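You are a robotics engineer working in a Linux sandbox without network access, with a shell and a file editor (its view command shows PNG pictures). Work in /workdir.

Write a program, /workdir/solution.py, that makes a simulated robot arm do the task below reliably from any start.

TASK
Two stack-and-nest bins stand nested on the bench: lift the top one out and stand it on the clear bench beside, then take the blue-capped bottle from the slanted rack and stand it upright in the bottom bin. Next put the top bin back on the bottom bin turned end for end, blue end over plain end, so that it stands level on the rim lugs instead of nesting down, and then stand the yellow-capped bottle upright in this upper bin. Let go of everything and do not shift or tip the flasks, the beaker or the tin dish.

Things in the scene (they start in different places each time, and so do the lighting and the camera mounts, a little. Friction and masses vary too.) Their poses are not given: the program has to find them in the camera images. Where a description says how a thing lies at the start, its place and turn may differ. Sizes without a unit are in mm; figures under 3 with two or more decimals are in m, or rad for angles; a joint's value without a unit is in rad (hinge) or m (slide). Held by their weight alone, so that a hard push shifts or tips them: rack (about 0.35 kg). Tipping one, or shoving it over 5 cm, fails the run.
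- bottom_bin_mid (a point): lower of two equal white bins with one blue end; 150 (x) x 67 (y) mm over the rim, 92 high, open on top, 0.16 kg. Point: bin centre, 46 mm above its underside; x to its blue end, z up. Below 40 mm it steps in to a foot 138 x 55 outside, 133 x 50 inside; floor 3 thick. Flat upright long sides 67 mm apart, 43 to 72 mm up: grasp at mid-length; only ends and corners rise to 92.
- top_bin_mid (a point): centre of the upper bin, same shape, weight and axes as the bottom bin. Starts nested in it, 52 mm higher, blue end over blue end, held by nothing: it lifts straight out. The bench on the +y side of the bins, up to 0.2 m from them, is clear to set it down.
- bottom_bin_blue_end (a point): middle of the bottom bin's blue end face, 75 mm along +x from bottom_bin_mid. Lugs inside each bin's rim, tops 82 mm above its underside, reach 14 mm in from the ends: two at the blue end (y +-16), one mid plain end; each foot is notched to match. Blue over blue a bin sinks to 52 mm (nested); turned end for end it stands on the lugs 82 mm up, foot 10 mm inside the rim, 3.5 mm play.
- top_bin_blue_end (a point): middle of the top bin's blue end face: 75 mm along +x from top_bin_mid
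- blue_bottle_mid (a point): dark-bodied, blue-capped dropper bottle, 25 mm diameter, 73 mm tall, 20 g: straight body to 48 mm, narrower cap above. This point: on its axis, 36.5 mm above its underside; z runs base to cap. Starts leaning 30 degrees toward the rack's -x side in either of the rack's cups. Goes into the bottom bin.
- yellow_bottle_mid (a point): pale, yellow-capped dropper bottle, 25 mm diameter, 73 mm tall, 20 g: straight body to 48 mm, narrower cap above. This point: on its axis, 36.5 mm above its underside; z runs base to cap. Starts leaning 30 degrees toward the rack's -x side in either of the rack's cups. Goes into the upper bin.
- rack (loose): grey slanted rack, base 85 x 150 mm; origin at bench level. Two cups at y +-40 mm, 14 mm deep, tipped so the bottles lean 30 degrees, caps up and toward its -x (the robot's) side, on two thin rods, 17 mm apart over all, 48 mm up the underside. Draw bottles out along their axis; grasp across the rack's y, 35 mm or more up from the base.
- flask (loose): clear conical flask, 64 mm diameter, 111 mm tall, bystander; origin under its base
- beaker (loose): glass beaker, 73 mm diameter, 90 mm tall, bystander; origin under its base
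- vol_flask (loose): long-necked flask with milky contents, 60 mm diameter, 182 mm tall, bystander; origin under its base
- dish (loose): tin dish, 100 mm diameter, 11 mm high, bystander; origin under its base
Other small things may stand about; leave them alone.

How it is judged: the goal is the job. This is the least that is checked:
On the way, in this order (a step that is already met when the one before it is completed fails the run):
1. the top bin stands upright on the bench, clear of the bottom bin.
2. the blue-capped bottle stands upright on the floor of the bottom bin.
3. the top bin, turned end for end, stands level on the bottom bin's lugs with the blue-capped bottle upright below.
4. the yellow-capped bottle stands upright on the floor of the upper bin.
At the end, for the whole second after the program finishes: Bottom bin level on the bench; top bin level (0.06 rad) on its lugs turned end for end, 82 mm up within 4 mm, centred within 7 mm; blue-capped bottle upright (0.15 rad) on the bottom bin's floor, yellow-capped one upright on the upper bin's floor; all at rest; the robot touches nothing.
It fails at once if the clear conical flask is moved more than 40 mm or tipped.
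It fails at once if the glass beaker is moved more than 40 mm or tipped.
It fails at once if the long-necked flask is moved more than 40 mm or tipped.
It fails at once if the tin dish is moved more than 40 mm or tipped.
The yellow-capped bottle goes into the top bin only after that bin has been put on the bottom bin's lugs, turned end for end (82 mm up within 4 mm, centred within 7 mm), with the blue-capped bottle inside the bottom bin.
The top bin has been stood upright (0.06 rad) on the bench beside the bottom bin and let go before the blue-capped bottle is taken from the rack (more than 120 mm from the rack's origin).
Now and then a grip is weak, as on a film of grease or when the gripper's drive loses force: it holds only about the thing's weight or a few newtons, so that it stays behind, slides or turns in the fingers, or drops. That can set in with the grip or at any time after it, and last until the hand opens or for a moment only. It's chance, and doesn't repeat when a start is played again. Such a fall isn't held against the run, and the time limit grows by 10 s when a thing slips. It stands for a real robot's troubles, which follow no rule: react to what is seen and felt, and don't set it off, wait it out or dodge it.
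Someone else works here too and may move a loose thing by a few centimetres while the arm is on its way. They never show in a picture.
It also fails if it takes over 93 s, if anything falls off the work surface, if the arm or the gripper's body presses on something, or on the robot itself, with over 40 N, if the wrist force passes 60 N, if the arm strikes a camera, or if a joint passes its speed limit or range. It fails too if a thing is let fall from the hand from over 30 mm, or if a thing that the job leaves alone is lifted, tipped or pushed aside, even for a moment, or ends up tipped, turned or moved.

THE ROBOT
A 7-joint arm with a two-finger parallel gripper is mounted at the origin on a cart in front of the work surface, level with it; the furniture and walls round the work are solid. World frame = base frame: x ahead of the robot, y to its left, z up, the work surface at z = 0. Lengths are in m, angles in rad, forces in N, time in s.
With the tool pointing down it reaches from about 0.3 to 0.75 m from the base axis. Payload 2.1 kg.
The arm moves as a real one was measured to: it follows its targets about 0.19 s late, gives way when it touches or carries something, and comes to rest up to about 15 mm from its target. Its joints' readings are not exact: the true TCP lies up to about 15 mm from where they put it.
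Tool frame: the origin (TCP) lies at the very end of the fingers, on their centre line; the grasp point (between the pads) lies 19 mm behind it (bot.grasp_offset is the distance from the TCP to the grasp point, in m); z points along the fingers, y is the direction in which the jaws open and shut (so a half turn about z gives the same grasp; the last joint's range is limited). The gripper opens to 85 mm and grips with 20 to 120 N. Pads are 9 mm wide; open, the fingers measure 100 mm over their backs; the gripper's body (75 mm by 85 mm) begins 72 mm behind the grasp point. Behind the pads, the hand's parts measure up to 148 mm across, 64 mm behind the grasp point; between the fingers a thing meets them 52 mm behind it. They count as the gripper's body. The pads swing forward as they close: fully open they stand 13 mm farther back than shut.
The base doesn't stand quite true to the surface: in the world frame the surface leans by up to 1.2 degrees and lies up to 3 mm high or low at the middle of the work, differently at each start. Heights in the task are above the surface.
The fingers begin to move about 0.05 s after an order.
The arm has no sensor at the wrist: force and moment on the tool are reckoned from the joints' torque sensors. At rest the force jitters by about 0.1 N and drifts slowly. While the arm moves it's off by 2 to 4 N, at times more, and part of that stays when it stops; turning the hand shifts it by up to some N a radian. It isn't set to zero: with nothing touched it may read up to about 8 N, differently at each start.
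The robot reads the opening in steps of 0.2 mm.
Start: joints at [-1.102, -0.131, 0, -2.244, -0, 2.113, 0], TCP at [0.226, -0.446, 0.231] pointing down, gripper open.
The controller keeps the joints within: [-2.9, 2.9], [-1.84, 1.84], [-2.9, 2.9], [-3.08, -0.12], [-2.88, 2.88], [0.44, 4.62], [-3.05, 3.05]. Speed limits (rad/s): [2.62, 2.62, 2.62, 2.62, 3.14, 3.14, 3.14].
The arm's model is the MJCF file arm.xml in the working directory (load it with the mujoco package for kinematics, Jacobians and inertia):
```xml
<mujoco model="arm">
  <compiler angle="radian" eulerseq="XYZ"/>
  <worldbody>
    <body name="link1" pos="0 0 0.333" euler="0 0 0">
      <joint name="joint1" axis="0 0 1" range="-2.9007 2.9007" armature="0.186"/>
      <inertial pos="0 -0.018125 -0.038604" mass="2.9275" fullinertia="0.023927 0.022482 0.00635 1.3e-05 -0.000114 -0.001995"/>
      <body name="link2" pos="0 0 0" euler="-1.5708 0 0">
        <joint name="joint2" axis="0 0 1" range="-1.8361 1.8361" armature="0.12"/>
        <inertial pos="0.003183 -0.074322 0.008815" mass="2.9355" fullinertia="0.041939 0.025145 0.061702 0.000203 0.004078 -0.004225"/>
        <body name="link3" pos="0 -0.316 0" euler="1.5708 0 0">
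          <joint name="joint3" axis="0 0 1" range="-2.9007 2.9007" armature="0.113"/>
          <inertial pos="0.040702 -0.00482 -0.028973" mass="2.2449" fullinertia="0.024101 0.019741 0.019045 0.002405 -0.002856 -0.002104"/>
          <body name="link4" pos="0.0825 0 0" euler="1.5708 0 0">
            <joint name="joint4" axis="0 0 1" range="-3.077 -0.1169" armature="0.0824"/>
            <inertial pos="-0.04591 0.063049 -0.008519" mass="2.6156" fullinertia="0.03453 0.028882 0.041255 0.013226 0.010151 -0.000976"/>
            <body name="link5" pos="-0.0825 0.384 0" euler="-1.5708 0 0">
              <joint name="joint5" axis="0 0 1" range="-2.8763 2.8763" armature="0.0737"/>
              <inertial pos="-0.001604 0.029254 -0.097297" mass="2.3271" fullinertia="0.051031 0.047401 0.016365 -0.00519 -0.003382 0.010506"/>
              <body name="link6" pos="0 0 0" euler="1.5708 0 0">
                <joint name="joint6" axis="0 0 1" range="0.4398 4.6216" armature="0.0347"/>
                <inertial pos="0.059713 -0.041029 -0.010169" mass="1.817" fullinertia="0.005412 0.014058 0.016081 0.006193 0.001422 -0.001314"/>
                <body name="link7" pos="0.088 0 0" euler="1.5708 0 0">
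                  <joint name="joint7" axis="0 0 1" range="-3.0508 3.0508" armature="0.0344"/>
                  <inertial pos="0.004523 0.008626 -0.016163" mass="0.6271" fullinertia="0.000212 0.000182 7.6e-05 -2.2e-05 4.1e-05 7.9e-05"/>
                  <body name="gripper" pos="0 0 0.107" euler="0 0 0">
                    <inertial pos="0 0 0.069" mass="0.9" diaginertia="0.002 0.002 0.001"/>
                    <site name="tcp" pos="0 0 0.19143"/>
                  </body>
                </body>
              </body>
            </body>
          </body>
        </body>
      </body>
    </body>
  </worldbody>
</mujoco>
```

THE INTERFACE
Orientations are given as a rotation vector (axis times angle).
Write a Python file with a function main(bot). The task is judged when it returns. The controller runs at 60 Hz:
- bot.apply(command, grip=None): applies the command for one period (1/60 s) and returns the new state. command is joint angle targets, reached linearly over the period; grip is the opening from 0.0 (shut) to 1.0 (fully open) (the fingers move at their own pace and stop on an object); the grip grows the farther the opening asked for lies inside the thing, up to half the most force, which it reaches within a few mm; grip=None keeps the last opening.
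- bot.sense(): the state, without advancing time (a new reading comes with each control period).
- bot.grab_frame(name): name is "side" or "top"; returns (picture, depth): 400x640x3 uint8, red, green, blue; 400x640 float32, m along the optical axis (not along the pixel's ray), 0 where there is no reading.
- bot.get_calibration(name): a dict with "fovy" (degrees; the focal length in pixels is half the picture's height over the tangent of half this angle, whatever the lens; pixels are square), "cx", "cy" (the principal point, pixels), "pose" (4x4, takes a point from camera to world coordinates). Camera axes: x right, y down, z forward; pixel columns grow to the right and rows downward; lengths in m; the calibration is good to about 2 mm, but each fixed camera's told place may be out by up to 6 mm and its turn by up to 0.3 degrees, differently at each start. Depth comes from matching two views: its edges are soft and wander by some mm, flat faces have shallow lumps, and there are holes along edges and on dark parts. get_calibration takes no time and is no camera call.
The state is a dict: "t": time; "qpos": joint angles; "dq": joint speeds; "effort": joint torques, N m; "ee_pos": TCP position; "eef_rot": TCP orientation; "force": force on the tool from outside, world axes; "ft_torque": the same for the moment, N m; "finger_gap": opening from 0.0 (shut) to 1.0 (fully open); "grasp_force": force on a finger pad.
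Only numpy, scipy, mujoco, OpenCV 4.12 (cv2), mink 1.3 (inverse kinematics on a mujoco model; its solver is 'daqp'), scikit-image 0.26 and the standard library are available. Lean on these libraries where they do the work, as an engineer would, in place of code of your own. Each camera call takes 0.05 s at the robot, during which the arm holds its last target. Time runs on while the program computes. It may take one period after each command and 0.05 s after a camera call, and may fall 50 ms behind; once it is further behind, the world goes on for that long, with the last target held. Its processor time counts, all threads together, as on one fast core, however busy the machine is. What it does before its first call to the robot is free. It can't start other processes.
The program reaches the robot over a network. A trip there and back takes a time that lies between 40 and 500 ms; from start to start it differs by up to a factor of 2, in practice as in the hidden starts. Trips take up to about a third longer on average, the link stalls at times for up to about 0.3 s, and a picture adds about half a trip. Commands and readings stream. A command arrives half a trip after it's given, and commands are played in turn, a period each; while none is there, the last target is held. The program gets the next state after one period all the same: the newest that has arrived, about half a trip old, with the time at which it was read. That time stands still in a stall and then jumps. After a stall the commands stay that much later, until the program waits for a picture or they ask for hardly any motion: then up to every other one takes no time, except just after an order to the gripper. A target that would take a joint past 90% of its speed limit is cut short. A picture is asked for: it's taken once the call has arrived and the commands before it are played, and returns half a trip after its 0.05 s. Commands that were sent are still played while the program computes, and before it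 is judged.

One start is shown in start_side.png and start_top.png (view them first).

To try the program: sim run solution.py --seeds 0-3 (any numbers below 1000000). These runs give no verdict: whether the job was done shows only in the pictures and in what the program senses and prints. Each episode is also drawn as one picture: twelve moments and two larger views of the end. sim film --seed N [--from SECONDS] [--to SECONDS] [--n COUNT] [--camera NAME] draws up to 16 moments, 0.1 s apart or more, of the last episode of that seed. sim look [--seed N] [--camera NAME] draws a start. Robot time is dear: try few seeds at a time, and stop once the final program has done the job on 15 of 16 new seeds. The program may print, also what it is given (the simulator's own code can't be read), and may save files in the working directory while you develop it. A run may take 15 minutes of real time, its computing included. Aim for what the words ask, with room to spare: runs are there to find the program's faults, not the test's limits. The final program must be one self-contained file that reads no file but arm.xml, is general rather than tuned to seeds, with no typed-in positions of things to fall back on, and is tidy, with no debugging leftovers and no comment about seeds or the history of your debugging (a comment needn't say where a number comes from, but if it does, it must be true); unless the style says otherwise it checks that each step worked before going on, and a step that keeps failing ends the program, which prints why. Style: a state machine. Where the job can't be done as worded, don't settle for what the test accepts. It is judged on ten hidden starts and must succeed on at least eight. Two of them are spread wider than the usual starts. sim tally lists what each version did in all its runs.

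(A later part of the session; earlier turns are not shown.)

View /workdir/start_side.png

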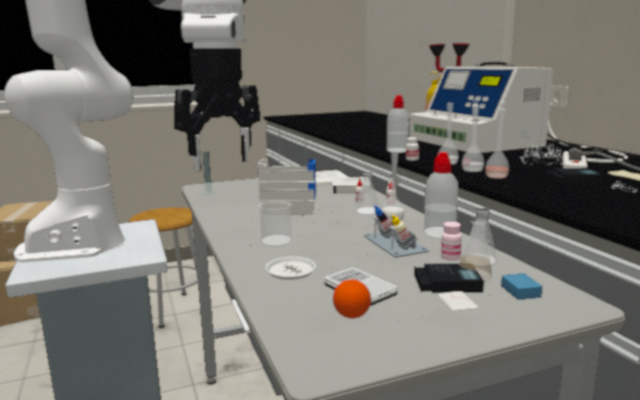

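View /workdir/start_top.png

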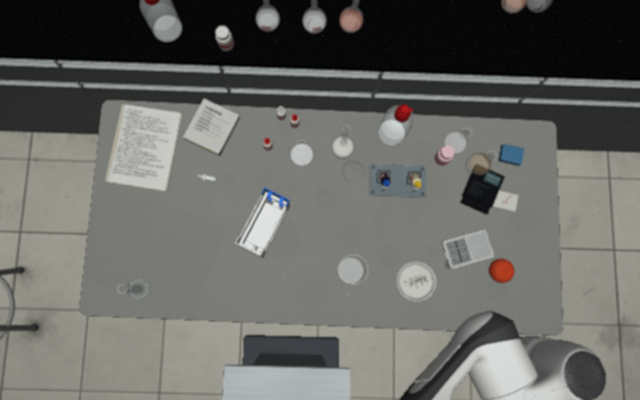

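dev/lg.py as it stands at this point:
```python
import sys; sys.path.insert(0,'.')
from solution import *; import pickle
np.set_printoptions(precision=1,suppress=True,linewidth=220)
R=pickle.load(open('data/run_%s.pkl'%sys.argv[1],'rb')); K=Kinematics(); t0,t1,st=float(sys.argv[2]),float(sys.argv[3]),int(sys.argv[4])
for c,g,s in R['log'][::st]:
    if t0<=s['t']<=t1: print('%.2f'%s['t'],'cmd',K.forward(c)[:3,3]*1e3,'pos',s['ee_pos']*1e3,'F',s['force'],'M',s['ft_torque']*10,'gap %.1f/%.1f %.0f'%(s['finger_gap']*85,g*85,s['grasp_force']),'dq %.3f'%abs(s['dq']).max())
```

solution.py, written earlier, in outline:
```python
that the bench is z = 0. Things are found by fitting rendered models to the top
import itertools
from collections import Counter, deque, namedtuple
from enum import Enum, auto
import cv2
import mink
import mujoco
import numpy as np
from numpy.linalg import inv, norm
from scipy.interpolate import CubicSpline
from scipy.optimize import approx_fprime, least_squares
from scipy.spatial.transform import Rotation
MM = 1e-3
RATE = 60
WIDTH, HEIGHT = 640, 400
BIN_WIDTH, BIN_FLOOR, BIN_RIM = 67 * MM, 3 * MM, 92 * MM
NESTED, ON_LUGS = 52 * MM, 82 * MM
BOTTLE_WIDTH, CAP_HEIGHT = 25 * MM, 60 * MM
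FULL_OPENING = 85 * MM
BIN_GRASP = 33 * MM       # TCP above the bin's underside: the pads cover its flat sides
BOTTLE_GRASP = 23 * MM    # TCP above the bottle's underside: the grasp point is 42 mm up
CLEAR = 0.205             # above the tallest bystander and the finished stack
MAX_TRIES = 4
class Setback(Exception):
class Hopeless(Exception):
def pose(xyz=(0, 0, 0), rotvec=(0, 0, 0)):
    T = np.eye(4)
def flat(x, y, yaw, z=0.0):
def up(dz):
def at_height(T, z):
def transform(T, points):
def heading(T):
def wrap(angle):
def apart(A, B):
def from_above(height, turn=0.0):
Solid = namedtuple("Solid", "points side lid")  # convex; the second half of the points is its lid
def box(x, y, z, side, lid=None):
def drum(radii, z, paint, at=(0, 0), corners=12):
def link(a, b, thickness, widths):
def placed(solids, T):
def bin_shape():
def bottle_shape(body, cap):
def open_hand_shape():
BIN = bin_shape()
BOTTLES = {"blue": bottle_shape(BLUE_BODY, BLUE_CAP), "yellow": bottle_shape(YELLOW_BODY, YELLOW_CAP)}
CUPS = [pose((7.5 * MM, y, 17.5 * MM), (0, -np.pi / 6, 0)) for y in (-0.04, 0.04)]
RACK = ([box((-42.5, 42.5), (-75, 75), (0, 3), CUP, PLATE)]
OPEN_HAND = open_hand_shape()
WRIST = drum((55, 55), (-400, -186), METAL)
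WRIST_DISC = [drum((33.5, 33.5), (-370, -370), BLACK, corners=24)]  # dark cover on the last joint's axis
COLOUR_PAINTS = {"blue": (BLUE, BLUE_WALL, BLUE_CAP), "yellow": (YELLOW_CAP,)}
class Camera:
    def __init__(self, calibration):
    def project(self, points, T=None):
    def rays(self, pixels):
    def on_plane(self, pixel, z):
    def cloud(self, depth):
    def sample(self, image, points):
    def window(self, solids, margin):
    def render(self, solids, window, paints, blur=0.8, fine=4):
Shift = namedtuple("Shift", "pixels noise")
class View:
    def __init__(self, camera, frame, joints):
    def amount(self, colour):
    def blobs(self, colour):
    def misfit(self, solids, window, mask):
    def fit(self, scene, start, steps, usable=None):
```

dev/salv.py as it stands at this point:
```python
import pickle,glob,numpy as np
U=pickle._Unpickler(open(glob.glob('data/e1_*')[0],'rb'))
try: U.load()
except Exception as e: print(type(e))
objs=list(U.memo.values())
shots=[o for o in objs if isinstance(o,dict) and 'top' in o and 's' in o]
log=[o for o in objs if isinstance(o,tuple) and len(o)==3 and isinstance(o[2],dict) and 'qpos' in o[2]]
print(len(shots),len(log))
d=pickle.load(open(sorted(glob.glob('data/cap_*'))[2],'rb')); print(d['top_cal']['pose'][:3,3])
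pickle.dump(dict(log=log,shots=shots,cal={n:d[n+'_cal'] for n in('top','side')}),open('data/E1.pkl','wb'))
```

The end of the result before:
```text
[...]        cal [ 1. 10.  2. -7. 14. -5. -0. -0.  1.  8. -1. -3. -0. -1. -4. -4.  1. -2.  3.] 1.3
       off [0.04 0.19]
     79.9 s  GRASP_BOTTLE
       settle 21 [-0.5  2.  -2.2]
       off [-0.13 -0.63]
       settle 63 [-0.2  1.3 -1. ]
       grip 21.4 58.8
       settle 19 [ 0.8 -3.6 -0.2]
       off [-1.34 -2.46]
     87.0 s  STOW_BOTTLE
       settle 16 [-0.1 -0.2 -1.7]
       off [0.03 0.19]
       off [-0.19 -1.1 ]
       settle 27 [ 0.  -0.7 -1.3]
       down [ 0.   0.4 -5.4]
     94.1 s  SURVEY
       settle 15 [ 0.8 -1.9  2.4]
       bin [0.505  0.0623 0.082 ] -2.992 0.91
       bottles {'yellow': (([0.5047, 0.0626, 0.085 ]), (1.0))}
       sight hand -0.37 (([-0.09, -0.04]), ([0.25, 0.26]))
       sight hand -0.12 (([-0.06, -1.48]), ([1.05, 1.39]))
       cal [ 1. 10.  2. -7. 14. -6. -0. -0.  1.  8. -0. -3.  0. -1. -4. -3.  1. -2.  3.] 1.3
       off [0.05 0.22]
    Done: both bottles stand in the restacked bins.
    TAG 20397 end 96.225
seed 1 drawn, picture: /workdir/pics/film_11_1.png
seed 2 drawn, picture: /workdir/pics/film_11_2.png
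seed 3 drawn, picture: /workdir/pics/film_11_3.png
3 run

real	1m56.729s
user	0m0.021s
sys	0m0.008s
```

```bash
cd /workdir; ls data; sim film --seed 2 --from 42 --to 48.5 --n 16 --camera side; python - <<'E'
import pickle,numpy as np
np.set_printoptions(precision=2,suppress=True,linewidth=220)
R=pickle.load(open('data/run_20397.pkl','rb'))
for c,g,s in R['log'][::30]:
    if s['t']<21 or 30<s['t']<50: print('%.1f'%s['t'],s['qpos'],s['ee_pos'],s['force'].round(1),round(s['finger_gap']*85,1),round(s['grasp_force']))
g=np.array([(s['t'],s['finger_gap']*85,s['grasp_force']) for c,gg,s in R['log'] if gg==0]); print(g[np.r_[True,abs(np.diff(g[:,2]))>2]])
E
```

```text
E1.pkl
cap_1799213901961520297.pkl
cap_1799213902073150776.pkl
cap_1799213902109956663.pkl
cap_1799213902906777863.pkl
cap_1799213906939055027.pkl
cap_1799213907076417195.pkl
run_12095.pkl
run_20397.pkl
run_90337.pkl
x.npy
x2.npy
picture: /workdir/pics/part_2_2.png
0.4 [-1.1  -0.13  0.   -2.24  0.    2.11  0.  ] [ 0.23 -0.45  0.23] [0.9 0.9 1.7] 85.1 0
0.9 [-1.1  -0.13  0.   -2.24  0.    2.11  0.  ] [ 0.23 -0.45  0.23] [0.5 0.4 1.6] 85.1 0
1.4 [-1.12 -0.11  0.02 -2.24 -0.01  2.12  0.  ] [ 0.23 -0.44  0.22] [0.9 0.2 2. ] 85.1 0
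1.9 [-1.16 -0.08  0.07 -2.26 -0.03  2.14  0.01] [ 0.23 -0.44  0.2 ] [ 0.8 -0.9  1.5] 85.1 0
2.4 [-1.22 -0.05  0.15 -2.27 -0.06  2.14  0.01] [ 0.22 -0.44  0.19] [ 0.1 -0.8  0.5] 85.1 0
2.9 [-1.3  -0.05  0.26 -2.27 -0.08  2.12 -0.  ] [ 0.23 -0.42  0.18] [ 0.2 -2.2  0.4] 85.1 0
3.4 [-1.41 -0.07  0.4  -2.26 -0.07  2.05 -0.05] [ 0.23 -0.41  0.19] [ 0.1 -1.9 -1.7] 85.1 0
3.9 [-1.62 -0.09  0.65 -2.26 -0.04  1.96 -0.13] [ 0.23 -0.38  0.19] [-1.2 -0.7 -0.2] 85.1 0
4.4 [-1.89 -0.19  0.96 -2.27  0.1   1.91 -0.29] [ 0.25 -0.34  0.2 ] [-1.7 -1.5 -0.7] 85.1 0
4.9 [-2.01 -0.58  1.06 -2.29  0.5   1.79 -0.66] [ 0.29 -0.3   0.24] [-0.4  1.9  4.2] 85.1 0
5.4 [-2.55 -0.22  1.72 -2.35  0.13  1.88 -0.39] [ 0.23 -0.27  0.12] [ 0.1 -0.7 -1. ] 85.1 0
5.9 [-2.82  0.37  2.2  -2.42 -0.36  2.08  0.02] [ 0.34 -0.27  0.19] [ 0.5  1.  -1.5] 85.1 0
6.4 [-2.62  0.64  1.98 -2.49 -0.42  2.18 -0.01] [ 0.38 -0.23  0.19] [-0.2 -0.1  0.4] 85.1 0
6.9 [-2.57  0.67  1.93 -2.56 -0.54  2.36 -0.01] [ 0.4  -0.22  0.17] [-2.8  1.  -0.1] 85.1 0
7.3 [-2.63  0.73  1.98 -2.62 -0.65  2.49  0.02] [ 0.42 -0.23  0.2 ] [-1.7  0.1 -1.9] 85.1 0
7.9 [-2.7   0.78  2.06 -2.65 -0.72  2.56  0.03] [ 0.44 -0.23  0.23] [-0.5  0.4 -1.8] 85.1 0
8.4 [-2.75  0.8   2.12 -2.67 -0.73  2.57  0.03] [ 0.44 -0.23  0.25] [-0.5 -0.2 -2. ] 85.1 0
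8.9 [-2.77  0.8   2.16 -2.67 -0.73  2.57  0.02] [ 0.44 -0.23  0.26] [-0.7  1.  -2.8] 85.1 0
9.4 [-2.78  0.8   2.17 -2.67 -0.73  2.57  0.02] [ 0.44 -0.23  0.27] [-1.1  0.9 -2.5] 85.1 0
10.3 [-2.78  0.8   2.17 -2.67 -0.73  2.57  0.02] [ 0.44 -0.23  0.27] [-1.   0.8 -2.3] 85.1 0
10.8 [-2.78  0.79  2.17 -2.67 -0.72  2.57  0.01] [ 0.44 -0.23  0.26] [-0.7  0.6 -0.3] 85.1 0
11.3 [-2.76  0.77  2.15 -2.67 -0.71  2.57  0.01] [ 0.44 -0.22  0.25] [-1.1 -0.1  0.4] 85.1 0
11.8 [-2.7   0.76  2.1  -2.67 -0.7   2.57  0.  ] [ 0.44 -0.21  0.23] [-1.4 -0.6  0.3] 85.1 0
12.3 [-2.61  0.73  2.03 -2.66 -0.68  2.57 -0.  ] [ 0.45 -0.19  0.21] [-0.6 -1.1  0.8] 85.1 0
12.8 [-2.5   0.72  1.97 -2.64 -0.64  2.53  0.  ] [ 0.45 -0.17  0.19] [-1.6 -1.4  0.4] 85.1 0
13.3 [-2.4   0.72  1.95 -2.59 -0.59  2.43  0.02] [ 0.45 -0.14  0.19] [-1.5 -1.5 -0.8] 85.1 0
13.8 [-2.33  0.7   1.98 -2.53 -0.49  2.29  0.02] [ 0.44 -0.1   0.2 ] [-1.1 -0.9 -0.2] 85.1 0
14.3 [-2.31  0.57  2.05 -2.48 -0.31  2.15 -0.04] [ 0.43 -0.07  0.2 ] [-0.2 -0.6 -0.2] 85.1 0
14.8 [-2.37  0.49  2.18 -2.43 -0.22  2.04 -0.06] [ 0.41 -0.06  0.21] [-2.2  0.6 -2.8] 85.1 0
15.3 [-2.34  0.52  2.22 -2.4  -0.3   1.95  0.04] [ 0.41 -0.06  0.23] [-0.9  0.2  4.1] 85.1 0
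15.8 [-1.64  0.01  1.49 -2.35  0.09  1.89 -0.27] [ 0.36 -0.03  0.13] [ 1.4  1.4 -1.9] 85.1 0
16.3 [-1.   -0.41  0.82 -2.32  0.32  1.89 -0.47] [ 0.42 -0.04  0.25] [-2.6  0.7  2.1] 85.1 0
16.8 [-0.73 -0.19  0.66 -2.32  0.08  1.99 -0.23] [ 0.43 -0.03  0.2 ] [-2.7 -0.7  0.8] 85.1 0
17.3 [-0.48 -0.05  0.48 -2.32 -0.05  2.1  -0.09] [ 0.45 -0.02  0.16] [-0.5  0.6  1.3] 85.1 0
17.8 [-0.24 -0.04  0.28 -2.33 -0.06  2.21 -0.06] [0.48 0.   0.16] [-1.1  0.1  0.2] 85.1 0
18.3 [-0.07 -0.05  0.13 -2.34 -0.03  2.27 -0.05] [0.49 0.02 0.16] [-0.4 -2.4  0.7] 85.1 0
18.8 [ 0.04 -0.06  0.05 -2.34 -0.02  2.3  -0.04] [0.5  0.04 0.17] [-0.3 -1.2 -0.4] 85.1 0
19.3 [ 0.09 -0.05  0.02 -2.34 -0.01  2.31 -0.03] [0.5  0.05 0.17] [-0.8 -1.8  0.8] 85.1 0
19.8 [ 0.11 -0.05  0.01 -2.33 -0.01  2.31 -0.02] [0.5  0.06 0.17] [-0.4 -2.   0.8] 85.1 0
20.3 [ 0.11 -0.05  0.01 -2.33 -0.01  2.31 -0.02] [0.5  0.06 0.17] [-0.4 -1.4  1.1] 85.1 0
30.5 [ 0.38  0.08  0.   -2.23 -0.02  2.34 -2.9 ] [0.51 0.2  0.15] [ 1.3 -2.7 -1.6] 84.9 0
31.0 [ 0.38  0.08  0.   -2.23 -0.02  2.34 -2.9 ] [0.51 0.2  0.15] [ 1.  -1.9 -0.5] 84.9 0
31.5 [ 0.36  0.08  0.01 -2.23 -0.02  2.34 -2.88] [0.51 0.2  0.15] [ 0.3 -0.8 -1. ] 84.9 0
32.0 [ 0.31  0.07  0.04 -2.23 -0.02  2.33 -2.83] [0.51 0.18 0.15] [ 1.5 -0.1 -0.6] 84.9 0
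32.5 [ 0.2   0.06  0.12 -2.24 -0.02  2.3  -2.73] [0.51 0.16 0.15] [-0.5 -1.1 -0.3] 84.9 0
33.0 [ 0.    0.06  0.27 -2.24 -0.05  2.23 -2.59] [0.49 0.13 0.15] [1.1 0.1 0.9] 84.9 0
33.5 [-0.28  0.03  0.49 -2.24 -0.05  2.13 -2.43] [0.48 0.1  0.16] [-0.3 -1.3 -2.1] 84.9 0
34.0 [-0.58 -0.12  0.71 -2.24  0.09  2.   -2.35] [0.46 0.07 0.21] [-0.9 -1.2 -1.6] 84.9 0
34.5 [-0.95 -0.32  0.95 -2.26  0.33  1.92 -2.32] [0.45 0.05 0.24] [0.2 0.4 1.5] 84.9 0
35.0 [-1.67  0.09  1.65 -2.31  0.    1.94 -1.8 ] [0.39 0.01 0.14] [-0.9 -2.2 -3.1] 84.9 0
35.5 [-2.14  0.53  2.12 -2.37 -0.29  2.03 -1.29] [ 0.44 -0.    0.24] [-2.9 -0.8  1.1] 84.9 0
36.0 [-2.17  0.49  2.03 -2.42 -0.23  2.13 -1.12] [ 0.44 -0.03  0.2 ] [-0.9  0.6 -0.1] 84.9 0
36.5 [-2.2   0.64  1.96 -2.48 -0.4   2.24 -0.81] [ 0.45 -0.06  0.2 ] [-2.4  1.4  0.4] 84.9 0
37.0 [-2.29  0.72  1.93 -2.55 -0.56  2.39 -0.53] [ 0.47 -0.1   0.19] [-0.6  1.1 -0. ] 84.9 0
37.5 [-2.4   0.72  1.94 -2.61 -0.63  2.51 -0.35] [ 0.46 -0.14  0.19] [0.7 2.2 0. ] 84.9 0
38.0 [-2.54  0.72  1.99 -2.65 -0.67  2.58 -0.21] [ 0.46 -0.18  0.2 ] [-1.8  1.8 -1.1] 84.9 0
38.5 [-2.66  0.74  2.07 -2.67 -0.7   2.59 -0.11] [ 0.45 -0.2   0.23] [-0.4 -0.4 -1. ] 84.9 0
39.0 [-2.74  0.76  2.13 -2.67 -0.72  2.59 -0.03] [ 0.44 -0.22  0.25] [ 0.1  1.9 -1.2] 84.9 0
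39.5 [-2.78  0.78  2.17 -2.67 -0.73  2.58  0.  ] [ 0.44 -0.23  0.26] [ 0.5  2.4 -0.8] 84.9 0
40.0 [-2.78  0.78  2.17 -2.67 -0.73  2.58  0.01] [ 0.44 -0.23  0.26] [-0.1  1.8  0.4] 84.9 0
41.0 [-2.78  0.78  2.17 -2.68 -0.73  2.58  0.01] [ 0.44 -0.23  0.26] [-0.1  1.1  1.8] 59.9 0
41.5 [-2.76  0.73  2.15 -2.68 -0.74  2.63  0.02] [ 0.45 -0.23  0.25] [-0.6  0.5  1.2] 59.9 0
42.0 [-2.66  0.6   2.03 -2.67 -0.74  2.77  0.03] [ 0.47 -0.23  0.21] [-2.4 -0.1  2.4] 59.9 0
42.5 [-2.4   0.42  1.77 -2.63 -0.7   2.96  0.02] [ 0.49 -0.23  0.17] [-0.9  1.2 -0.1] 59.9 0
43.0 [-1.91  0.32  1.3  -2.58 -0.6   3.12 -0.03] [ 0.52 -0.23  0.13] [-2.   0.3  0.5] 59.9 0
43.5 [-1.54  0.33  0.94 -2.52 -0.58  3.2  -0.04] [ 0.54 -0.24  0.1 ] [-1.4  0.2  1.6] 59.9 0
44.0 [-1.44  0.34  0.85 -2.51 -0.58  3.21 -0.03] [ 0.54 -0.24  0.09] [-2.5  0.5  1.1] 59.9 0
44.6 [-1.44  0.34  0.85 -2.51 -0.58  3.22 -0.03] [ 0.54 -0.24  0.1 ] [-3.   0.4  0.3] 59.9 0
45.1 [-1.12  0.41  0.54 -2.43 -0.57  3.28 -0.02] [ 0.56 -0.24  0.06] [-2.6 -0.2  0.9] 59.9 0
45.6 [-1.01  0.47  0.45 -2.39 -0.55  3.32 -0.02] [ 0.58 -0.24  0.05] [-1.5  1.2 -0.6] 59.9 0
46.1 [-1.01  0.47  0.45 -2.39 -0.55  3.32 -0.02] [ 0.58 -0.24  0.05] [-1.6  1.4 -1.2] 59.9 0
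46.6 [-1.01  0.46  0.45 -2.39 -0.55  3.32 -0.02] [ 0.58 -0.24  0.05] [-1.2  1.2 -1.7] 55.0 0
47.1 [-1.01  0.46  0.45 -2.38 -0.55  3.32 -0.02] [ 0.58 -0.24  0.05] [-1.4  2.3 -1.8] 21.1 59
47.6 [-1.12  0.42  0.56 -2.42 -0.56  3.3  -0.02] [ 0.57 -0.24  0.07] [ 0.7 -0.2 -2.2] 22.6 25
48.1 [-1.44  0.34  0.85 -2.5  -0.59  3.22 -0.02] [ 0.55 -0.24  0.1 ] [ 1.2  1.4 -0.8] 22.6 27
48.6 [-1.2   0.3   0.65 -2.37 -0.46  2.96 -0.18] [ 0.54 -0.27  0.09] [-0.9  2.6 -1.2] 22.6 27
49.1 [-0.59  0.15  0.14 -2.05 -0.1   2.3  -0.6 ] [ 0.54 -0.27  0.19] [-0.6 -1.5 -0.6] 22.6 27
49.6 [-0.42  0.1   0.   -1.95  0.    2.1  -0.72] [ 0.54 -0.24  0.24] [-0.5 -1.3  0.5] 22.6 27
[[23.13 64.54 67.13]
 [47.12 21.06 58.8 ]
 [47.17 22.26 34.56]
 [47.18 22.6  28.63]
 [63.86 64.54 68.47]
 [84.31 21.4  58.79]]
```

View /workdir/pics/part_2_2.png

```bash
cd /workdir; python dev/lg.py 20397 46.7 56 10
```

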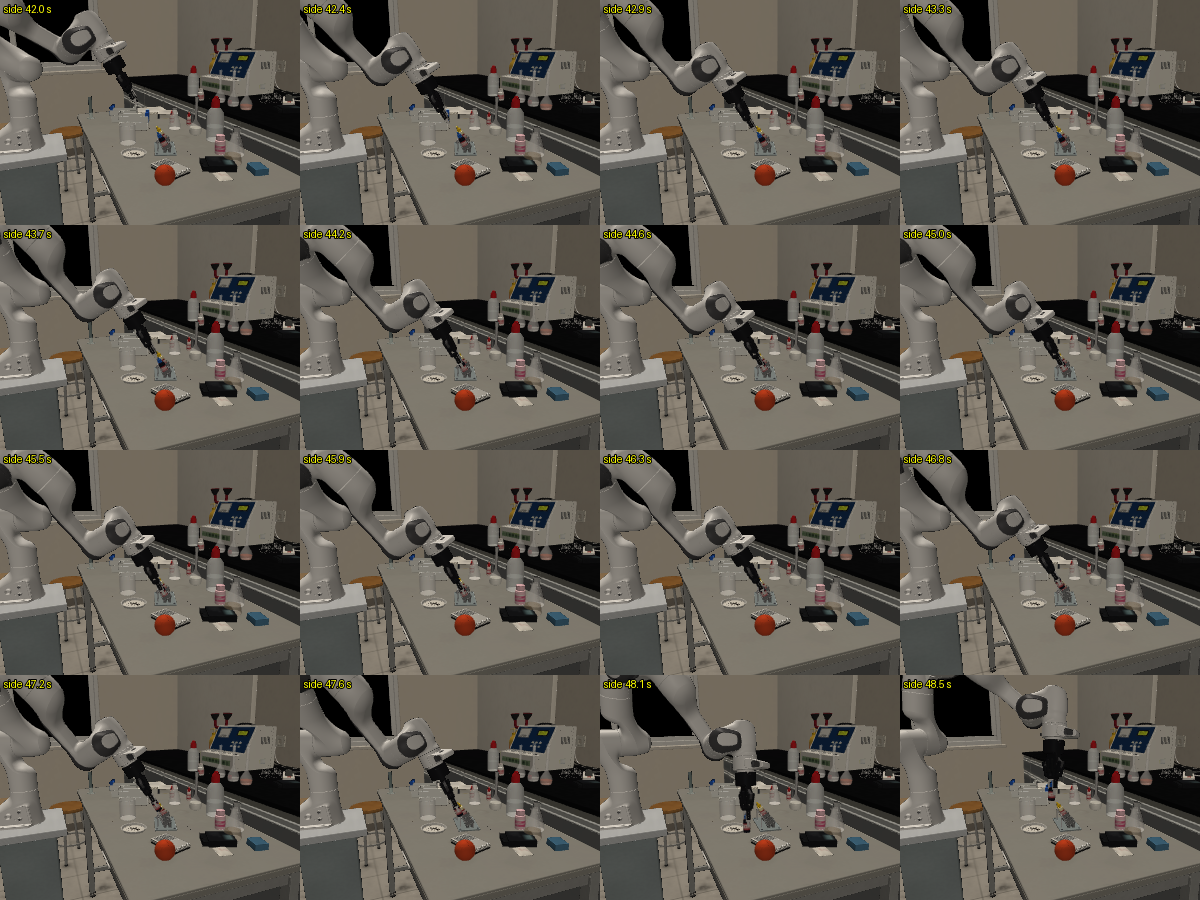

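```text
46.76 cmd [ 580.8 -239.5   53.4] pos [ 578.5 -237.3   46.7] F [-1.2  1.3 -1.5] M [1.5 8.8 0.6] gap 38.9/29.2 0 dq 0.005
46.92 cmd [ 580.8 -239.5   53.4] pos [ 578.7 -237.3   46.9] F [-2.5  1.2  1.1] M [0.8 7.5 0. ] gap 22.9/13.0 23 dq 0.019
47.09 cmd [ 580.8 -239.5   53.4] pos [ 579.  -237.6   47.4] F [-1.4  2.3 -1.8] M [3.4 9.9 1.9] gap 21.1/13.0 59 dq 0.004
47.26 cmd [ 568.6 -237.8   66.6] pos [ 579.  -237.6   47.4] F [-0.9  1.9 -1.9] M [3.3 9.2 1.9] gap 22.6/0.0 29 dq 0.001
47.42 cmd [ 553.3 -235.8   82.2] pos [ 579.7 -237.4   52.9] F [-0.5  1.6 -3.2] M [ 1.7 10.6  1.1] gap 22.6/0.0 26 dq 0.320
47.59 cmd [ 543.2 -234.    95.3] pos [ 573.3 -236.1   69. ] F [ 0.7 -0.2 -2.2] M [1.2 9.1 0.2] gap 22.6/0.0 25 dq 0.841
47.76 cmd [ 542.1 -234.6  100.5] pos [ 561.3 -236.2   87.9] F [ 0.6  0.2 -0.7] M [1.3 8.5 0.3] gap 22.6/0.0 25 dq 1.020
47.92 cmd [ 545.  -235.5   99.1] pos [ 551.5 -237.9   98.7] F [ 0.8  1.4 -0.8] M [1.7 8.2 1. ] gap 22.6/0.0 25 dq 0.451
48.08 cmd [ 549.9 -242.9  100.4] pos [ 548.7 -238.1   99.1] F [ 1.2  1.4 -0.8] M [1.5 7.9 1.1] gap 22.6/0.0 27 dq 0.016
48.26 cmd [ 549.6 -260.8   99.6] pos [ 547.4 -237.8   96. ] F [0.5 1.5 0. ] M [2.  7.4 1.1] gap 22.6/0.0 27 dq 0.271
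48.42 cmd [ 545.5 -283.4  109.4] pos [ 544.7 -250.1   88.6] F [0.3 3.1 0.5] M [2.8 6.2 2. ] gap 22.6/0.0 27 dq 0.755
48.59 cmd [ 541.1 -293.9  137.6] pos [ 540.5 -273.6   86.9] F [-0.9  2.6 -1.2] M [3.2 6.2 1.6] gap 22.6/0.0 27 dq 1.185
48.76 cmd [ 539.6 -283.9  176.7] pos [ 537.7 -293.1  105.4] F [-0.8 -0.4 -2.6] M [ 2.1  5.1 -0.1] gap 22.6/0.0 27 dq 1.409
48.92 cmd [ 540.5 -261.5  212.6] pos [ 538.9 -293.8  143.1] F [-1.3 -0.3 -2.7] M [ 1.8  4.3 -0. ] gap 22.6/0.0 27 dq 1.372
49.09 cmd [ 541.3 -242.2  234.5] pos [ 542.2 -273.7  191.2] F [-0.6 -1.5 -0.6] M [ 0.3  2.4 -0.6] gap 22.6/0.0 27 dq 1.054
49.26 cmd [ 541.5 -235.3  241.1] pos [ 543.8 -250.6  224.6] F [-1.2 -1.6 -0.2] M [-0.1  2.3 -0.8] gap 22.6/0.0 27 dq 0.568
49.42 cmd [ 540.7 -233.8  242.5] pos [ 544.1 -239.3  237.6] F [-0.3 -0.7  1.5] M [-0.   1.  -0.4] gap 22.6/0.0 27 dq 0.121
49.59 cmd [ 539.9 -232.3  243.3] pos [ 544.  -238.3  238.2] F [-0.5 -1.3  0.5] M [-0.6  1.2 -0.4] gap 22.6/0.0 27 dq 0.004
49.88 cmd [ 543.  -221.1  238.5] pos [ 544.4 -237.3  238.2] F [-0.6 -1.8  0.8] M [-1.   1.  -0.7] gap 22.6/0.0 27 dq 0.010
50.04 cmd [ 545.  -198.1  236.8] pos [ 545.1 -231.5  236.2] F [-0.8 -2.6  1.3] M [-1.7  0.9 -0.8] gap 22.6/0.0 27 dq 0.445
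50.21 cmd [ 546.2 -160.6  242.5] pos [ 548.5 -211.3  232.1] F [-1.2 -1.6 -0.2] M [-1.   1.7 -0.5] gap 22.6/0.0 27 dq 1.139
50.38 cmd [ 543.  -112.3  243.8] pos [ 553.3 -175.7  233.1] F [-0.6 -1.2  0.1] M [-0.8  1.1 -0.4] gap 22.6/0.0 27 dq 1.804
50.54 cmd [537.5 -60.7 242.2] pos [ 555.8 -128.2  239.2] F [ 0.7 -1.6  0.6] M [-0.7 -0.  -0.5] gap 22.6/0.0 27 dq 1.984
50.71 cmd [526.6 -13.  243.4] pos [550.3 -74.  239.1] F [-0.3 -0.5 -0.5] M [ 0.2  0.7 -0.3] gap 22.6/0.0 27 dq 2.015
50.88 cmd [516.2  25.4 197.6] pos [539.4 -22.4 237.9] F [ 0.3 -0.6 -0.6] M [ 0.4  0.5 -0.1] gap 22.6/0.0 27 dq 2.030
51.03 cmd [513.9  50.5 171.5] pos [527.2  17.9 221.3] F [1.2 1.9 2.6] M [ 1.1 -0.8  0.6] gap 22.6/0.0 27 dq 2.027
51.21 cmd [511.2  62.  160.2] pos [514.7  48.1 181.5] F [ 0.8 -0.6 -0.7] M [-0.4 -0.5  0.2] gap 22.6/0.0 27 dq 1.526
51.37 cmd [510.1  64.8 158. ] pos [508.8  62.  159.6] F [ 1.1  0.1 -1.2] M [ 0.4 -0.5  0.6] gap 22.6/0.0 27 dq 0.556
51.54 cmd [506.6  63.8 159.8] pos [507.6  65.1 154.5] F [ 0.6 -0.5  0.2] M [-0.9 -0.3 -0. ] gap 22.6/0.0 27 dq 0.023
51.83 cmd [506.6  63.8 158.4] pos [508.2  65.2 154.9] F [ 0.1 -0.  -0.4] M [0.  0.  0.1] gap 22.6/0.0 27 dq 0.002
51.99 cmd [510.2  64.1 144.8] pos [508.1  65.2 154.7] F [ 0.2 -0.1 -0.2] M [-0.  -0.1  0.1] gap 22.6/0.0 27 dq 0.026
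52.16 cmd [511.4  64.3 127.9] pos [507.6  65.1 150.5] F [0.4 0.6 1. ] M [ 0.1 -0.2  0.1] gap 22.6/0.0 27 dq 0.138
52.33 cmd [512.6  64.9 105.6] pos [507.9  65.2 137.7] F [0.8 0.8 0.4] M [ 0.6 -0.4  0.2] gap 22.6/0.0 27 dq 0.266
52.49 cmd [513.8  65.3  82.5] pos [508.6  65.3 116.9] F [0.9 0.  2.3] M [-0.7 -0.6  0.3] gap 22.6/0.0 27 dq 0.340
52.66 cmd [514.5  65.7  63.1] pos [509.5  65.5  92.9] F [-0.7 -1.1  2. ] M [-1.6  0.3 -0.1] gap 22.6/0.0 27 dq 0.349
52.83 cmd [514.7  65.9  51.2] pos [510.3  65.7  70.5] F [ 0.5 -1.5  1.4] M [-1.8 -0.1  0.2] gap 22.6/0.0 27 dq 0.290
52.99 cmd [514.2  65.9  47. ] pos [511.   65.9  54.2] F [ 1.1 -0.9  1.3] M [-1.4 -0.5  0.3] gap 22.6/0.0 27 dq 0.179
53.16 cmd [513.   65.6  47.2] pos [511.5  66.   46.2] F [ 0.6 -0.8  0.5] M [-0.8 -0.3  0.2] gap 22.6/0.0 27 dq 0.065
53.32 cmd [510.7  65.2  50.4] pos [511.9  66.   45.1] F [ 0.5 -0.5  1. ] M [-0.7 -0.3  0.3] gap 22.6/0.0 27 dq 0.016
53.49 cmd [513.5  65.5  40.1] pos [512.2  66.   45.1] F [ 0.4 -0.4  0.6] M [-0.8 -0.2  0.2] gap 22.6/0.0 27 dq 0.008
53.66 cmd [514.7  65.7  38.6] pos [511.8  66.   43.9] F [ 0.5 -0.4  1.2] M [-0.8 -0.2  0.3] gap 22.6/0.0 27 dq 0.043
53.83 cmd [515.4  65.8  34.9] pos [512.   66.   40.7] F [ 0.3 -0.9  1.2] M [-1.1 -0.   0.2] gap 22.6/0.0 27 dq 0.054
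53.98 cmd [516.3  65.9  31.3] pos [512.   66.   37.1] F [ 0.6 -0.5  1.3] M [-1.  -0.4  0.3] gap 22.6/0.0 27 dq 0.059
54.16 cmd [517.   65.9  27.7] pos [512.2  66.1  33. ] F [ 0.8 -1.1  2.2] M [-1.8 -0.5  0.4] gap 22.6/0.0 27 dq 0.060
54.32 cmd [517.7  66.   24.1] pos [512.3  66.1  29.6] F [ 1.  -0.9  4.1] M [-1.5 -0.4  0.5] gap 22.4/0.0 27 dq 0.069
54.48 cmd [513.8  65.5  32.6] pos [513.2  66.2  28.6] F [ 0.6 -0.7  5.1] M [-0.9 -0.   0.3] gap 22.4/0.0 27 dq 0.002
54.66 cmd [513.7  65.5  32.7] pos [513.2  66.2  28.6] F [ 0.6 -0.9  4.1] M [-1.4 -0.2  0.3] gap 22.4/24.4 27 dq 0.001
54.83 cmd [513.7  65.5  32.7] pos [513.3  66.2  28.9] F [ 0.5 -1.   2.6] M [-1.5 -0.1  0.3] gap 28.4/34.2 0 dq 0.003
54.99 cmd [513.7  65.5  32.7] pos [513.3  66.2  28.9] F [ 0.5 -1.2  2.2] M [-1.4 -0.1  0.3] gap 38.3/44.0 0 dq 0.002
55.16 cmd [513.7  65.5  32.7] pos [513.3  66.2  28.9] F [ 0.5 -1.2  1.7] M [-1.5 -0.2  0.4] gap 45.0/45.0 0 dq 0.001
55.33 cmd [511.   65.2  41.9] pos [513.4  66.2  28.9] F [ 0.5 -1.2  2. ] M [-1.5 -0.   0.1] gap 45.0/45.0 0 dq 0.002
55.48 cmd [504.2  64.   75.3] pos [513.9  66.3  29.9] F [-0.  -1.2  0.1] M [-1.1  0.4 -0. ] gap 45.0/45.0 0 dq 0.067
55.66 cmd [504.4  63.5 115.7] pos [515.2  66.4  47.7] F [ 0.6 -0.2 -1.3] M [ 0.  -0.1  0.3] gap 45.0/45.0 0 dq 0.421
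55.83 cmd [504.8  63.3 148.1] pos [513.5  66.   85.8] F [ 0.5  0.3 -1.8] M [0.8 0.  0.2] gap 45.0/45.0 0 dq 0.652
55.99 cmd [506.7  63.7 162. ] pos [511.2  65.5 128.7] F [ 1.3  0.  -0.6] M [ 0.7 -0.5  0.6] gap 45.0/45.0 0 dq 0.588
```

```bash
cd /workdir; cat > dev/glob.py.tmp <<'E'
E
rm dev/glob.py.tmp; cat > dev/gfit.py <<'E'
exec(open('dev/rp.py').read())
import io,contextlib
np.set_printoptions(precision=1)
K=Kinematics(); MG=mujoco.MjModel.from_xml_path('arm.xml'); DG=mujoco.MjData(MG)
def grav(q): DG.qpos[:]=q; mujoco.mj_forward(MG,DG); return DG.qfrc_bias.copy()
runs=[]
for tag in sys.argv[1:]:
    if tag=='E1':
        E=pickle.load(open('data/E1.pkl','rb')); R=dict(cal=E['cal'],log=[],fr=[(n,s['s'],s[n]) for i,s in enumerate(E['shots']) if i in(0,5,1,2,3,4,6,7,8,9,10,13,14) for n in('top','side')])
    else: R=load(tag)
    F=R['fr']; obs=[]; carry=None
    with contextlib.redirect_stdout(io.StringIO()):
        j=Job(B(R),K); j.read_bench(); b0=j.upper_bin; old=j.eye.add_sighting
        def add(cam,pt,sh,q=None):
            if sh is not None: obs.append((cam is j.top,np.array(pt),q,cam.project(pt if q is None else transform(j.eye.hand(q),pt))+sh.pixels,sh.noise,None if q is None else grav(q)))
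            old(cam,pt,sh,q)
        j.eye.add_sighting=add; j.tie_cameras()
        L=R['log']; G=np.array([l[2]['grasp_force'] for l in L]); tt=np.array([l[2]['t'] for l in L])
        for i,(n,s,f) in enumerate(F[:-1]):
            if n=='top' and i>1 and F[i+1][0]=='side' and abs(s['dq']).max()<.03:
                j.view=BenchView(j.top,f,s['qpos']); j.sight_hand(j.view,View(j.side,F[i+1][2],F[i+1][1]['qpos']))
                if carry is None and len(L):
                    a=np.argmax(G>5); b=a+np.argmax(G[a:]<5)
                    if s['t']>tt[b]:
                        j.read_bench(); qa,qb=L[a+5][2]['qpos'],L[b-3][2]['qpos']; carry=(qa,grav(qa),b0,qb,grav(qb),j.upper_bin)
    runs.append((j,obs,carry))
names=['discx','discy','discz','handx','handy','handz','c2','c3','c4','c5','c6','toolrx','toolry','dz']+['m%d'%i for i in range(1,8)]
def fit(active):
    sg=np.array([3e-3,3e-3,8e-3,2e-3,2e-3,3e-3,5e-4,1e-3,5e-4,5e-3,5e-3,.01,.01,.01]+[.01]*7)*np.array([n.startswith(active) for n in names]); N=len(sg)
    def res(x,split=False):
        s=x[:N]*sg; out=[x]; parts=[]
        for k,(j,obs,carry) in enumerate(runs):
            e=x[N+19*k:N+19*k+19].copy(); e[:7]+=s[14:]/.008; e[9]+=s[13]/.0035; j.eye.adopt(e)
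            def H(q,g): return j.eye.hand(q+g*np.r_[0,-s[6:11],0])
            mount=pose((0,0,-.191))@pose(rotvec=(s[11],s[12],0))@pose((0,0,.191)); r=[]
            for top,pt,q,uv,noise,g in obs:
                if q is None: P=pt
                elif pt[2]<-.3: P=transform(H(np.r_[q[:6],0],g),pt+s[:3])
                else: P=transform(H(q,g)@mount,pt+s[3:6])
                r.append(((j.top if top else j.side).project(P)-uv)/noise)
            if carry:
                qa,ga,A,qb,gb,Bn=carry; t,l=inv(H(qa,ga)@mount)@A,inv(H(qb,gb)@mount)@Bn; r.append([(l[0,3]-t[0,3])/.0007,l[1,3]/.0004,(l[2,3]-t[2,3])/.001])
            out+=r; parts.append(r)
        return parts if split else np.concatenate(out)
    n=N+19*len(runs); r=least_squares(res,np.zeros(n),loss='soft_l1',f_scale=2,ftol=1e-4); cov=np.linalg.inv(r.jac.T@r.jac)
    print(active,'cost %.1f'%r.cost,'evid %.1f'%(r.cost+.5*np.linalg.slogdet(r.jac.T@r.jac)[1]),{nm:'%.2f+-%.2f'%(r.x[i]*sg[i]*1e3,np.sqrt(cov[i,i])*sg[i]*1e3) for i,nm in enumerate(names) if sg[i]})
    return r,res,N
for a in (('none',),('disc',),('disc','hand'),('disc','c'),('disc','tool'),('disc','m'),('disc','dz'),('disc','hand','c','tool','m','dz')): r,res,N=fit(a)
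for k,p in enumerate(res(r.x,True)):
    print(r.x[N+19*k:N+19*k+19]*HandEye.SPREAD*1e3); print('   ',*[('T' if o[0] else 'S')+str(o[1][2].round(2))+str(np.array(x)) for o,x in zip(runs[k][1],p)],np.array(p[-1]))
E
time OMP_NUM_THREADS=1 python dev/gfit.py 90337 12095 20397 E1
```

```bash
cd /workdir; cat > dev/post.py <<'E'
import sys; sys.path.insert(0,'.')
from solution import *
np.set_printoptions(precision=2,suppress=True,linewidth=220)
K=Kinematics(); rng=np.random.default_rng(0)
cases=[(rng.uniform(.48,.68),rng.uniform(-.36,-.1),rng.uniform(-.55,.55)) for _ in range(150)]
def ik(T,near,n,damp):
    K.configuration.update(near); K.task.set_target(mink.SE3.from_matrix(T))
    for _ in range(n): K.configuration.integrate_inplace(mink.solve_ik(K.configuration,[K.task,K.posture],1.,'daqp',damp,limits=K.limits),1.)
    return K.configuration.q.copy()
for c3,c5,damp,n in ((.5,.4,.3,8),(.5,.4,.3,20),(.5,.25,.3,8),(.5,.15,.3,8),(.5,.25,1,8),(.5,.5,1,8),(.5,.7,1,8),(.5,.4,3,8)):
    K.posture.set_cost(np.array([0,0,c3,0,c5,0,0])); out=[]
    for x,y,yaw in cases:
        G=flat(x,y,yaw)@CUPS[0]@up(0)@from_above(.023); az=np.arctan2(y,x)
        q=ik(G@up(-.12),np.array([az,.1,0,-2.3,0,2.5,az-yaw]),30,.3); P=[q]
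        bs=np.r_[np.linspace(.12,.06,7)[1:],np.linspace(.06,0,7)[1:],np.linspace(0,.06,7)[1:]]
        for b in bs: P.append(ik(G@up(-b),P[-1],n,damp))
        P=np.array(P); mid=max(norm((K.forward((P[i]+P[i+1])/2)-G@up(-(np.r_[.12,bs][i]+bs[i])/2))[:3,3]) for i in range(len(bs)))
        out.append((abs(np.diff(P,axis=0)).max(),abs(P[:,2]).max(),abs(P[:,4]).max(),abs(P[:,6]).max(),mid*1e3,abs(P[-1,[2,4]]).max()))
    print(c3,c5,damp,n,np.mean(out,0),np.percentile(out,95,0),np.max(out,0))
E
python dev/post.py
```

```text
('none',) cost 92.7 evid 203.6 {}
('disc',) cost 60.5 evid 181.5 {'discx': '-0.26+-0.27', 'discy': '-0.17+-0.32', 'discz': '-3.57+-0.47'}
('disc', 'hand') cost 58.3 evid 184.8 {'discx': '0.09+-0.32', 'discy': '-0.21+-0.37', 'discz': '-2.78+-0.60', 'handx': '0.38+-0.29', 'handy': '-0.06+-0.37', 'handz': '0.93+-0.53'}
('disc', 'c') cost 59.0 evid 188.6 {'discx': '-0.21+-0.33', 'discy': '-0.24+-0.34', 'discz': '-3.73+-0.49', 'c2': '0.04+-0.05', 'c3': '0.05+-0.09', 'c4': '0.10+-0.15', 'c5': '-1.34+-2.28', 'c6': '0.89+-0.92'}
('disc', 'tool') cost 59.8 evid 183.5 {'discx': '-0.15+-0.29', 'discy': '-0.17+-0.34', 'discz': '-3.35+-0.51', 'toolrx': '0.56+-2.30', 'toolry': '3.59+-3.14'}
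('disc', 'm') cost 50.6 evid 177.3 {'discx': '-0.36+-0.28', 'discy': '-0.42+-0.33', 'discz': '-3.65+-0.48', 'm1': '0.14+-4.26', 'm2': '7.01+-4.13', 'm3': '2.89+-4.17', 'm4': '-2.98+-4.12', 'm5': '15.45+-4.42', 'm6': '-8.93+-4.07', 'm7': '-0.08+-10.00'}
('disc', 'dz') cost 60.5 evid 183.0 {'discx': '-0.26+-0.27', 'discy': '-0.17+-0.32', 'discz': '-3.56+-0.47', 'dz': '0.17+-2.23'}
('disc', 'hand', 'c', 'tool', 'm', 'dz') cost 47.7 evid 190.7 {'discx': '-0.08+-0.36', 'discy': '-0.51+-0.40', 'discz': '-2.70+-0.66', 'handx': '0.40+-0.77', 'handy': '0.27+-0.61', 'handz': '1.32+-0.69', 'c2': '-0.04+-0.06', 'c3': '-0.00+-0.10', 'c4': '-0.10+-0.19', 'c5': '-0.09+-2.34', 'c6': '1.13+-1.13', 'toolrx': '3.27+-3.89', 'toolry': '-1.03+-8.15', 'dz': '1.15+-2.28', 'm1': '-1.69+-4.40', 'm2': '7.65+-4.26', 'm3': '3.52+-4.26', 'm4': '-4.50+-5.29', 'm5': '15.99+-4.64', 'm6': '-5.84+-4.73', 'm7': '0.18+-10.00'}
[ 2.2 13.1 -4.8 10.   6.1  0.5  0.2  1.  -0.4 -7.3 -1.3  1.4 -2.4  1.5 -0.9 -4.8 -0.4  2.6 -3.2]
    S0.12[0.7 0.2] S0.07[0.5 0.3] S0.07[1.3 1.5] T-0.37[0.4 0.6] S-0.12[-0.6 -0.4] T-0.37[0.2 1.3] S-0.12[ 1.1 -1. ] T-0.09[ 0.1 -0.5] T-0.37[0.9 0.2] S-0.12[0.2 0.5] T-0.37[ 0.2 -0.4] S-0.12[-0.3 -0.5] T-0.09[ 0.2 -0.1] T-0.37[-0.1 -0.4] S-0.12[-0.7 -0.3] T-0.09[-0.1 -0.1] T-0.37[-0.1 -0.7] S-0.12[0.7 1.3] T-0.09[-0.1 -0.3] T-0.37[-0.5 -0.5] S-0.12[-1.  -0.3] T-0.09[-0.1 -0.1] T-0.37[-0.5 -0.4] S-0.12[-1.4 -0.2] T-0.09[-0.2  0.2] [ 0.2  0.2 -0.1]
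[-1.8 -3.2  2.8 -5.7  0.8 -0.4 -0.1  1.7 -2.1  0.4  1.   3.7 -1.6 -2.9 -0.8  1.2  1.4 -2.3  0.2]
    S0.12[-0.4 -0.9] S0.07[-0.5 -0.2] S0.07[0.9 0.6] T-0.37[-0.1 -0.1] S-0.12[0.  0.2] T-0.09[0.2 0.2] T-0.37[ 0.3 -0.1] S-0.12[0.1 0.4] T-0.37[-0.1 -0.1] S-0.12[ 0.4 -0. ] T-0.09[ 0.4 -0.4] T-0.37[-0.  -0.6] T-0.37[-0.6  0.1] S-0.12[0.2 0.5] T-0.37[0.8 0.2] S-0.12[-1.1 -0.5] T-0.09[-0.7 -0.2] T-0.37[0.  0.7] [ 0.  -0.1 -0.4]
[-3.7 -1.5  3.8 -5.7  2.5 -1.1 -0.  -1.1  2.4  6.5  0.3 -2.3  1.6 -0.3 -0.8 -0.5  3.  -2.6  1.6]
    S0.12[-0.1 -1.2] S0.07[-0.5 -0.2] S0.07[0.3 0.5] T-0.37[-0.2 -0.5] S-0.12[ 0.1 -0.4] T-0.09[0.4 0.3] T-0.37[0. 0.] S-0.12[0.  0.3] T-0.37[-0.3 -0.4] S-0.12[ 0.5 -0.5] T-0.09[-0.2  0.4] T-0.37[ 0.4 -0.3] S-0.12[0.1 0.7] T-0.37[-1.   0.2] S-0.12[-0.3  0.7] T-0.37[0.7 0.7] S-0.12[-0.4  1. ] T-0.09[-0.4 -0.1] T-0.37[0.2 0.4] S-0.12[-0.1  0.7] [0.4 0.  0.5]
[ 2.2 -0.9  0.4 -0.6 -1.  -2.6  0.1  1.1 -2.5  0.1  1.7  4.2 -0.3 -2.1 -0.4  0.8  2.1 -1.9 -0.4]
    S0.12[-0.2 -0.7] S0.07[-0.9 -0.2] S0.07[0.4 0.4] T-0.37[0.5 0. ] S-0.12[-0.3 -0.5] T-0.37[-0.4  0.2] S-0.12[-0.1 -0.6] T-0.37[-0.3  0.1] S-0.12[-0.3 -0.5] T-0.37[-0.4  0.1] S-0.12[-0.4  0.4] T-0.37[ 0.5 -0.2] S-0.12[0.3 0.3] T-0.09[ 0.5 -0.1] S-0.12[1.9 0.7] T-0.09[0.5 0.6] T-0.37[ 0.3 -4.2] S-0.12[ 0.6 -0.3] T-0.09[0.3 0.4] T-0.37[0.2 1.7] S-0.12[-0.5  0.5] T-0.09[-0.6  0. ] S-0.12[-0.7 -0.3] T-0.09[-0.1 -0.5] T-0.37[-1.9  0. ] S-0.12[1.1 0.3] T-0.09[0.2 0.3] T-0.37[ 0.6 -0.4] S-0.12[ 0.  -0.2] T-0.37[-0.4 -0.3] S-0.12[-0.2  0.3] [-0.2  0.3]

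real	0m22.282s
user	0m21.976s
sys	0m0.210s
```

```text
0.5 0.4 0.3 8 [0.18 0.5  0.86 1.33 2.11 0.73] [ 0.73  1.08  1.62  2.04 10.24  1.47] [ 1.23  2.29  1.9   2.13 49.95  1.51]
0.5 0.4 0.3 20 [0.23 0.51 0.86 1.33 3.67 0.74] [ 1.08  1.12  1.62  2.04 20.65  1.47] [ 1.38  2.29  1.9   2.13 55.02  1.51]
0.5 0.25 0.3 8 [0.11 0.22 0.99 1.41 0.81 0.84] [0.45 0.5  1.81 2.03 4.19 1.49] [ 1.18  1.85  2.1   2.11 28.46  1.71]
0.5 0.15 0.3 8 [0.07 0.08 1.11 1.51 0.29 0.95] [0.23 0.2  2.01 2.04 0.83 1.55] [0.69 0.61 2.19 2.17 8.54 1.74]
0.5 0.25 1 8 [0.08 0.26 0.97 1.41 0.46 0.83] [0.41 0.71 1.7  2.03 3.66 1.47] [0.65 1.97 2.   2.13 8.07 1.53]
0.5 0.5 1 8 [0.17 0.68 0.78 1.27 1.31 0.73] [0.55 2.09 1.43 2.03 6.   1.48] [ 0.91  2.36  1.69  2.16 21.64  2.11]
0.5 0.7 1 8 [0.22 0.97 0.56 1.06 2.25 0.85] [0.64 2.3  1.13 1.78 9.87 1.89] [ 0.86  2.51  1.28  1.99 16.97  2.37]
0.5 0.4 3 8 [0.08 0.44 0.88 1.34 0.44 0.73] [0.33 0.86 1.65 2.   2.37 1.49] [0.62 2.12 1.95 2.07 6.92 1.6 ]
```

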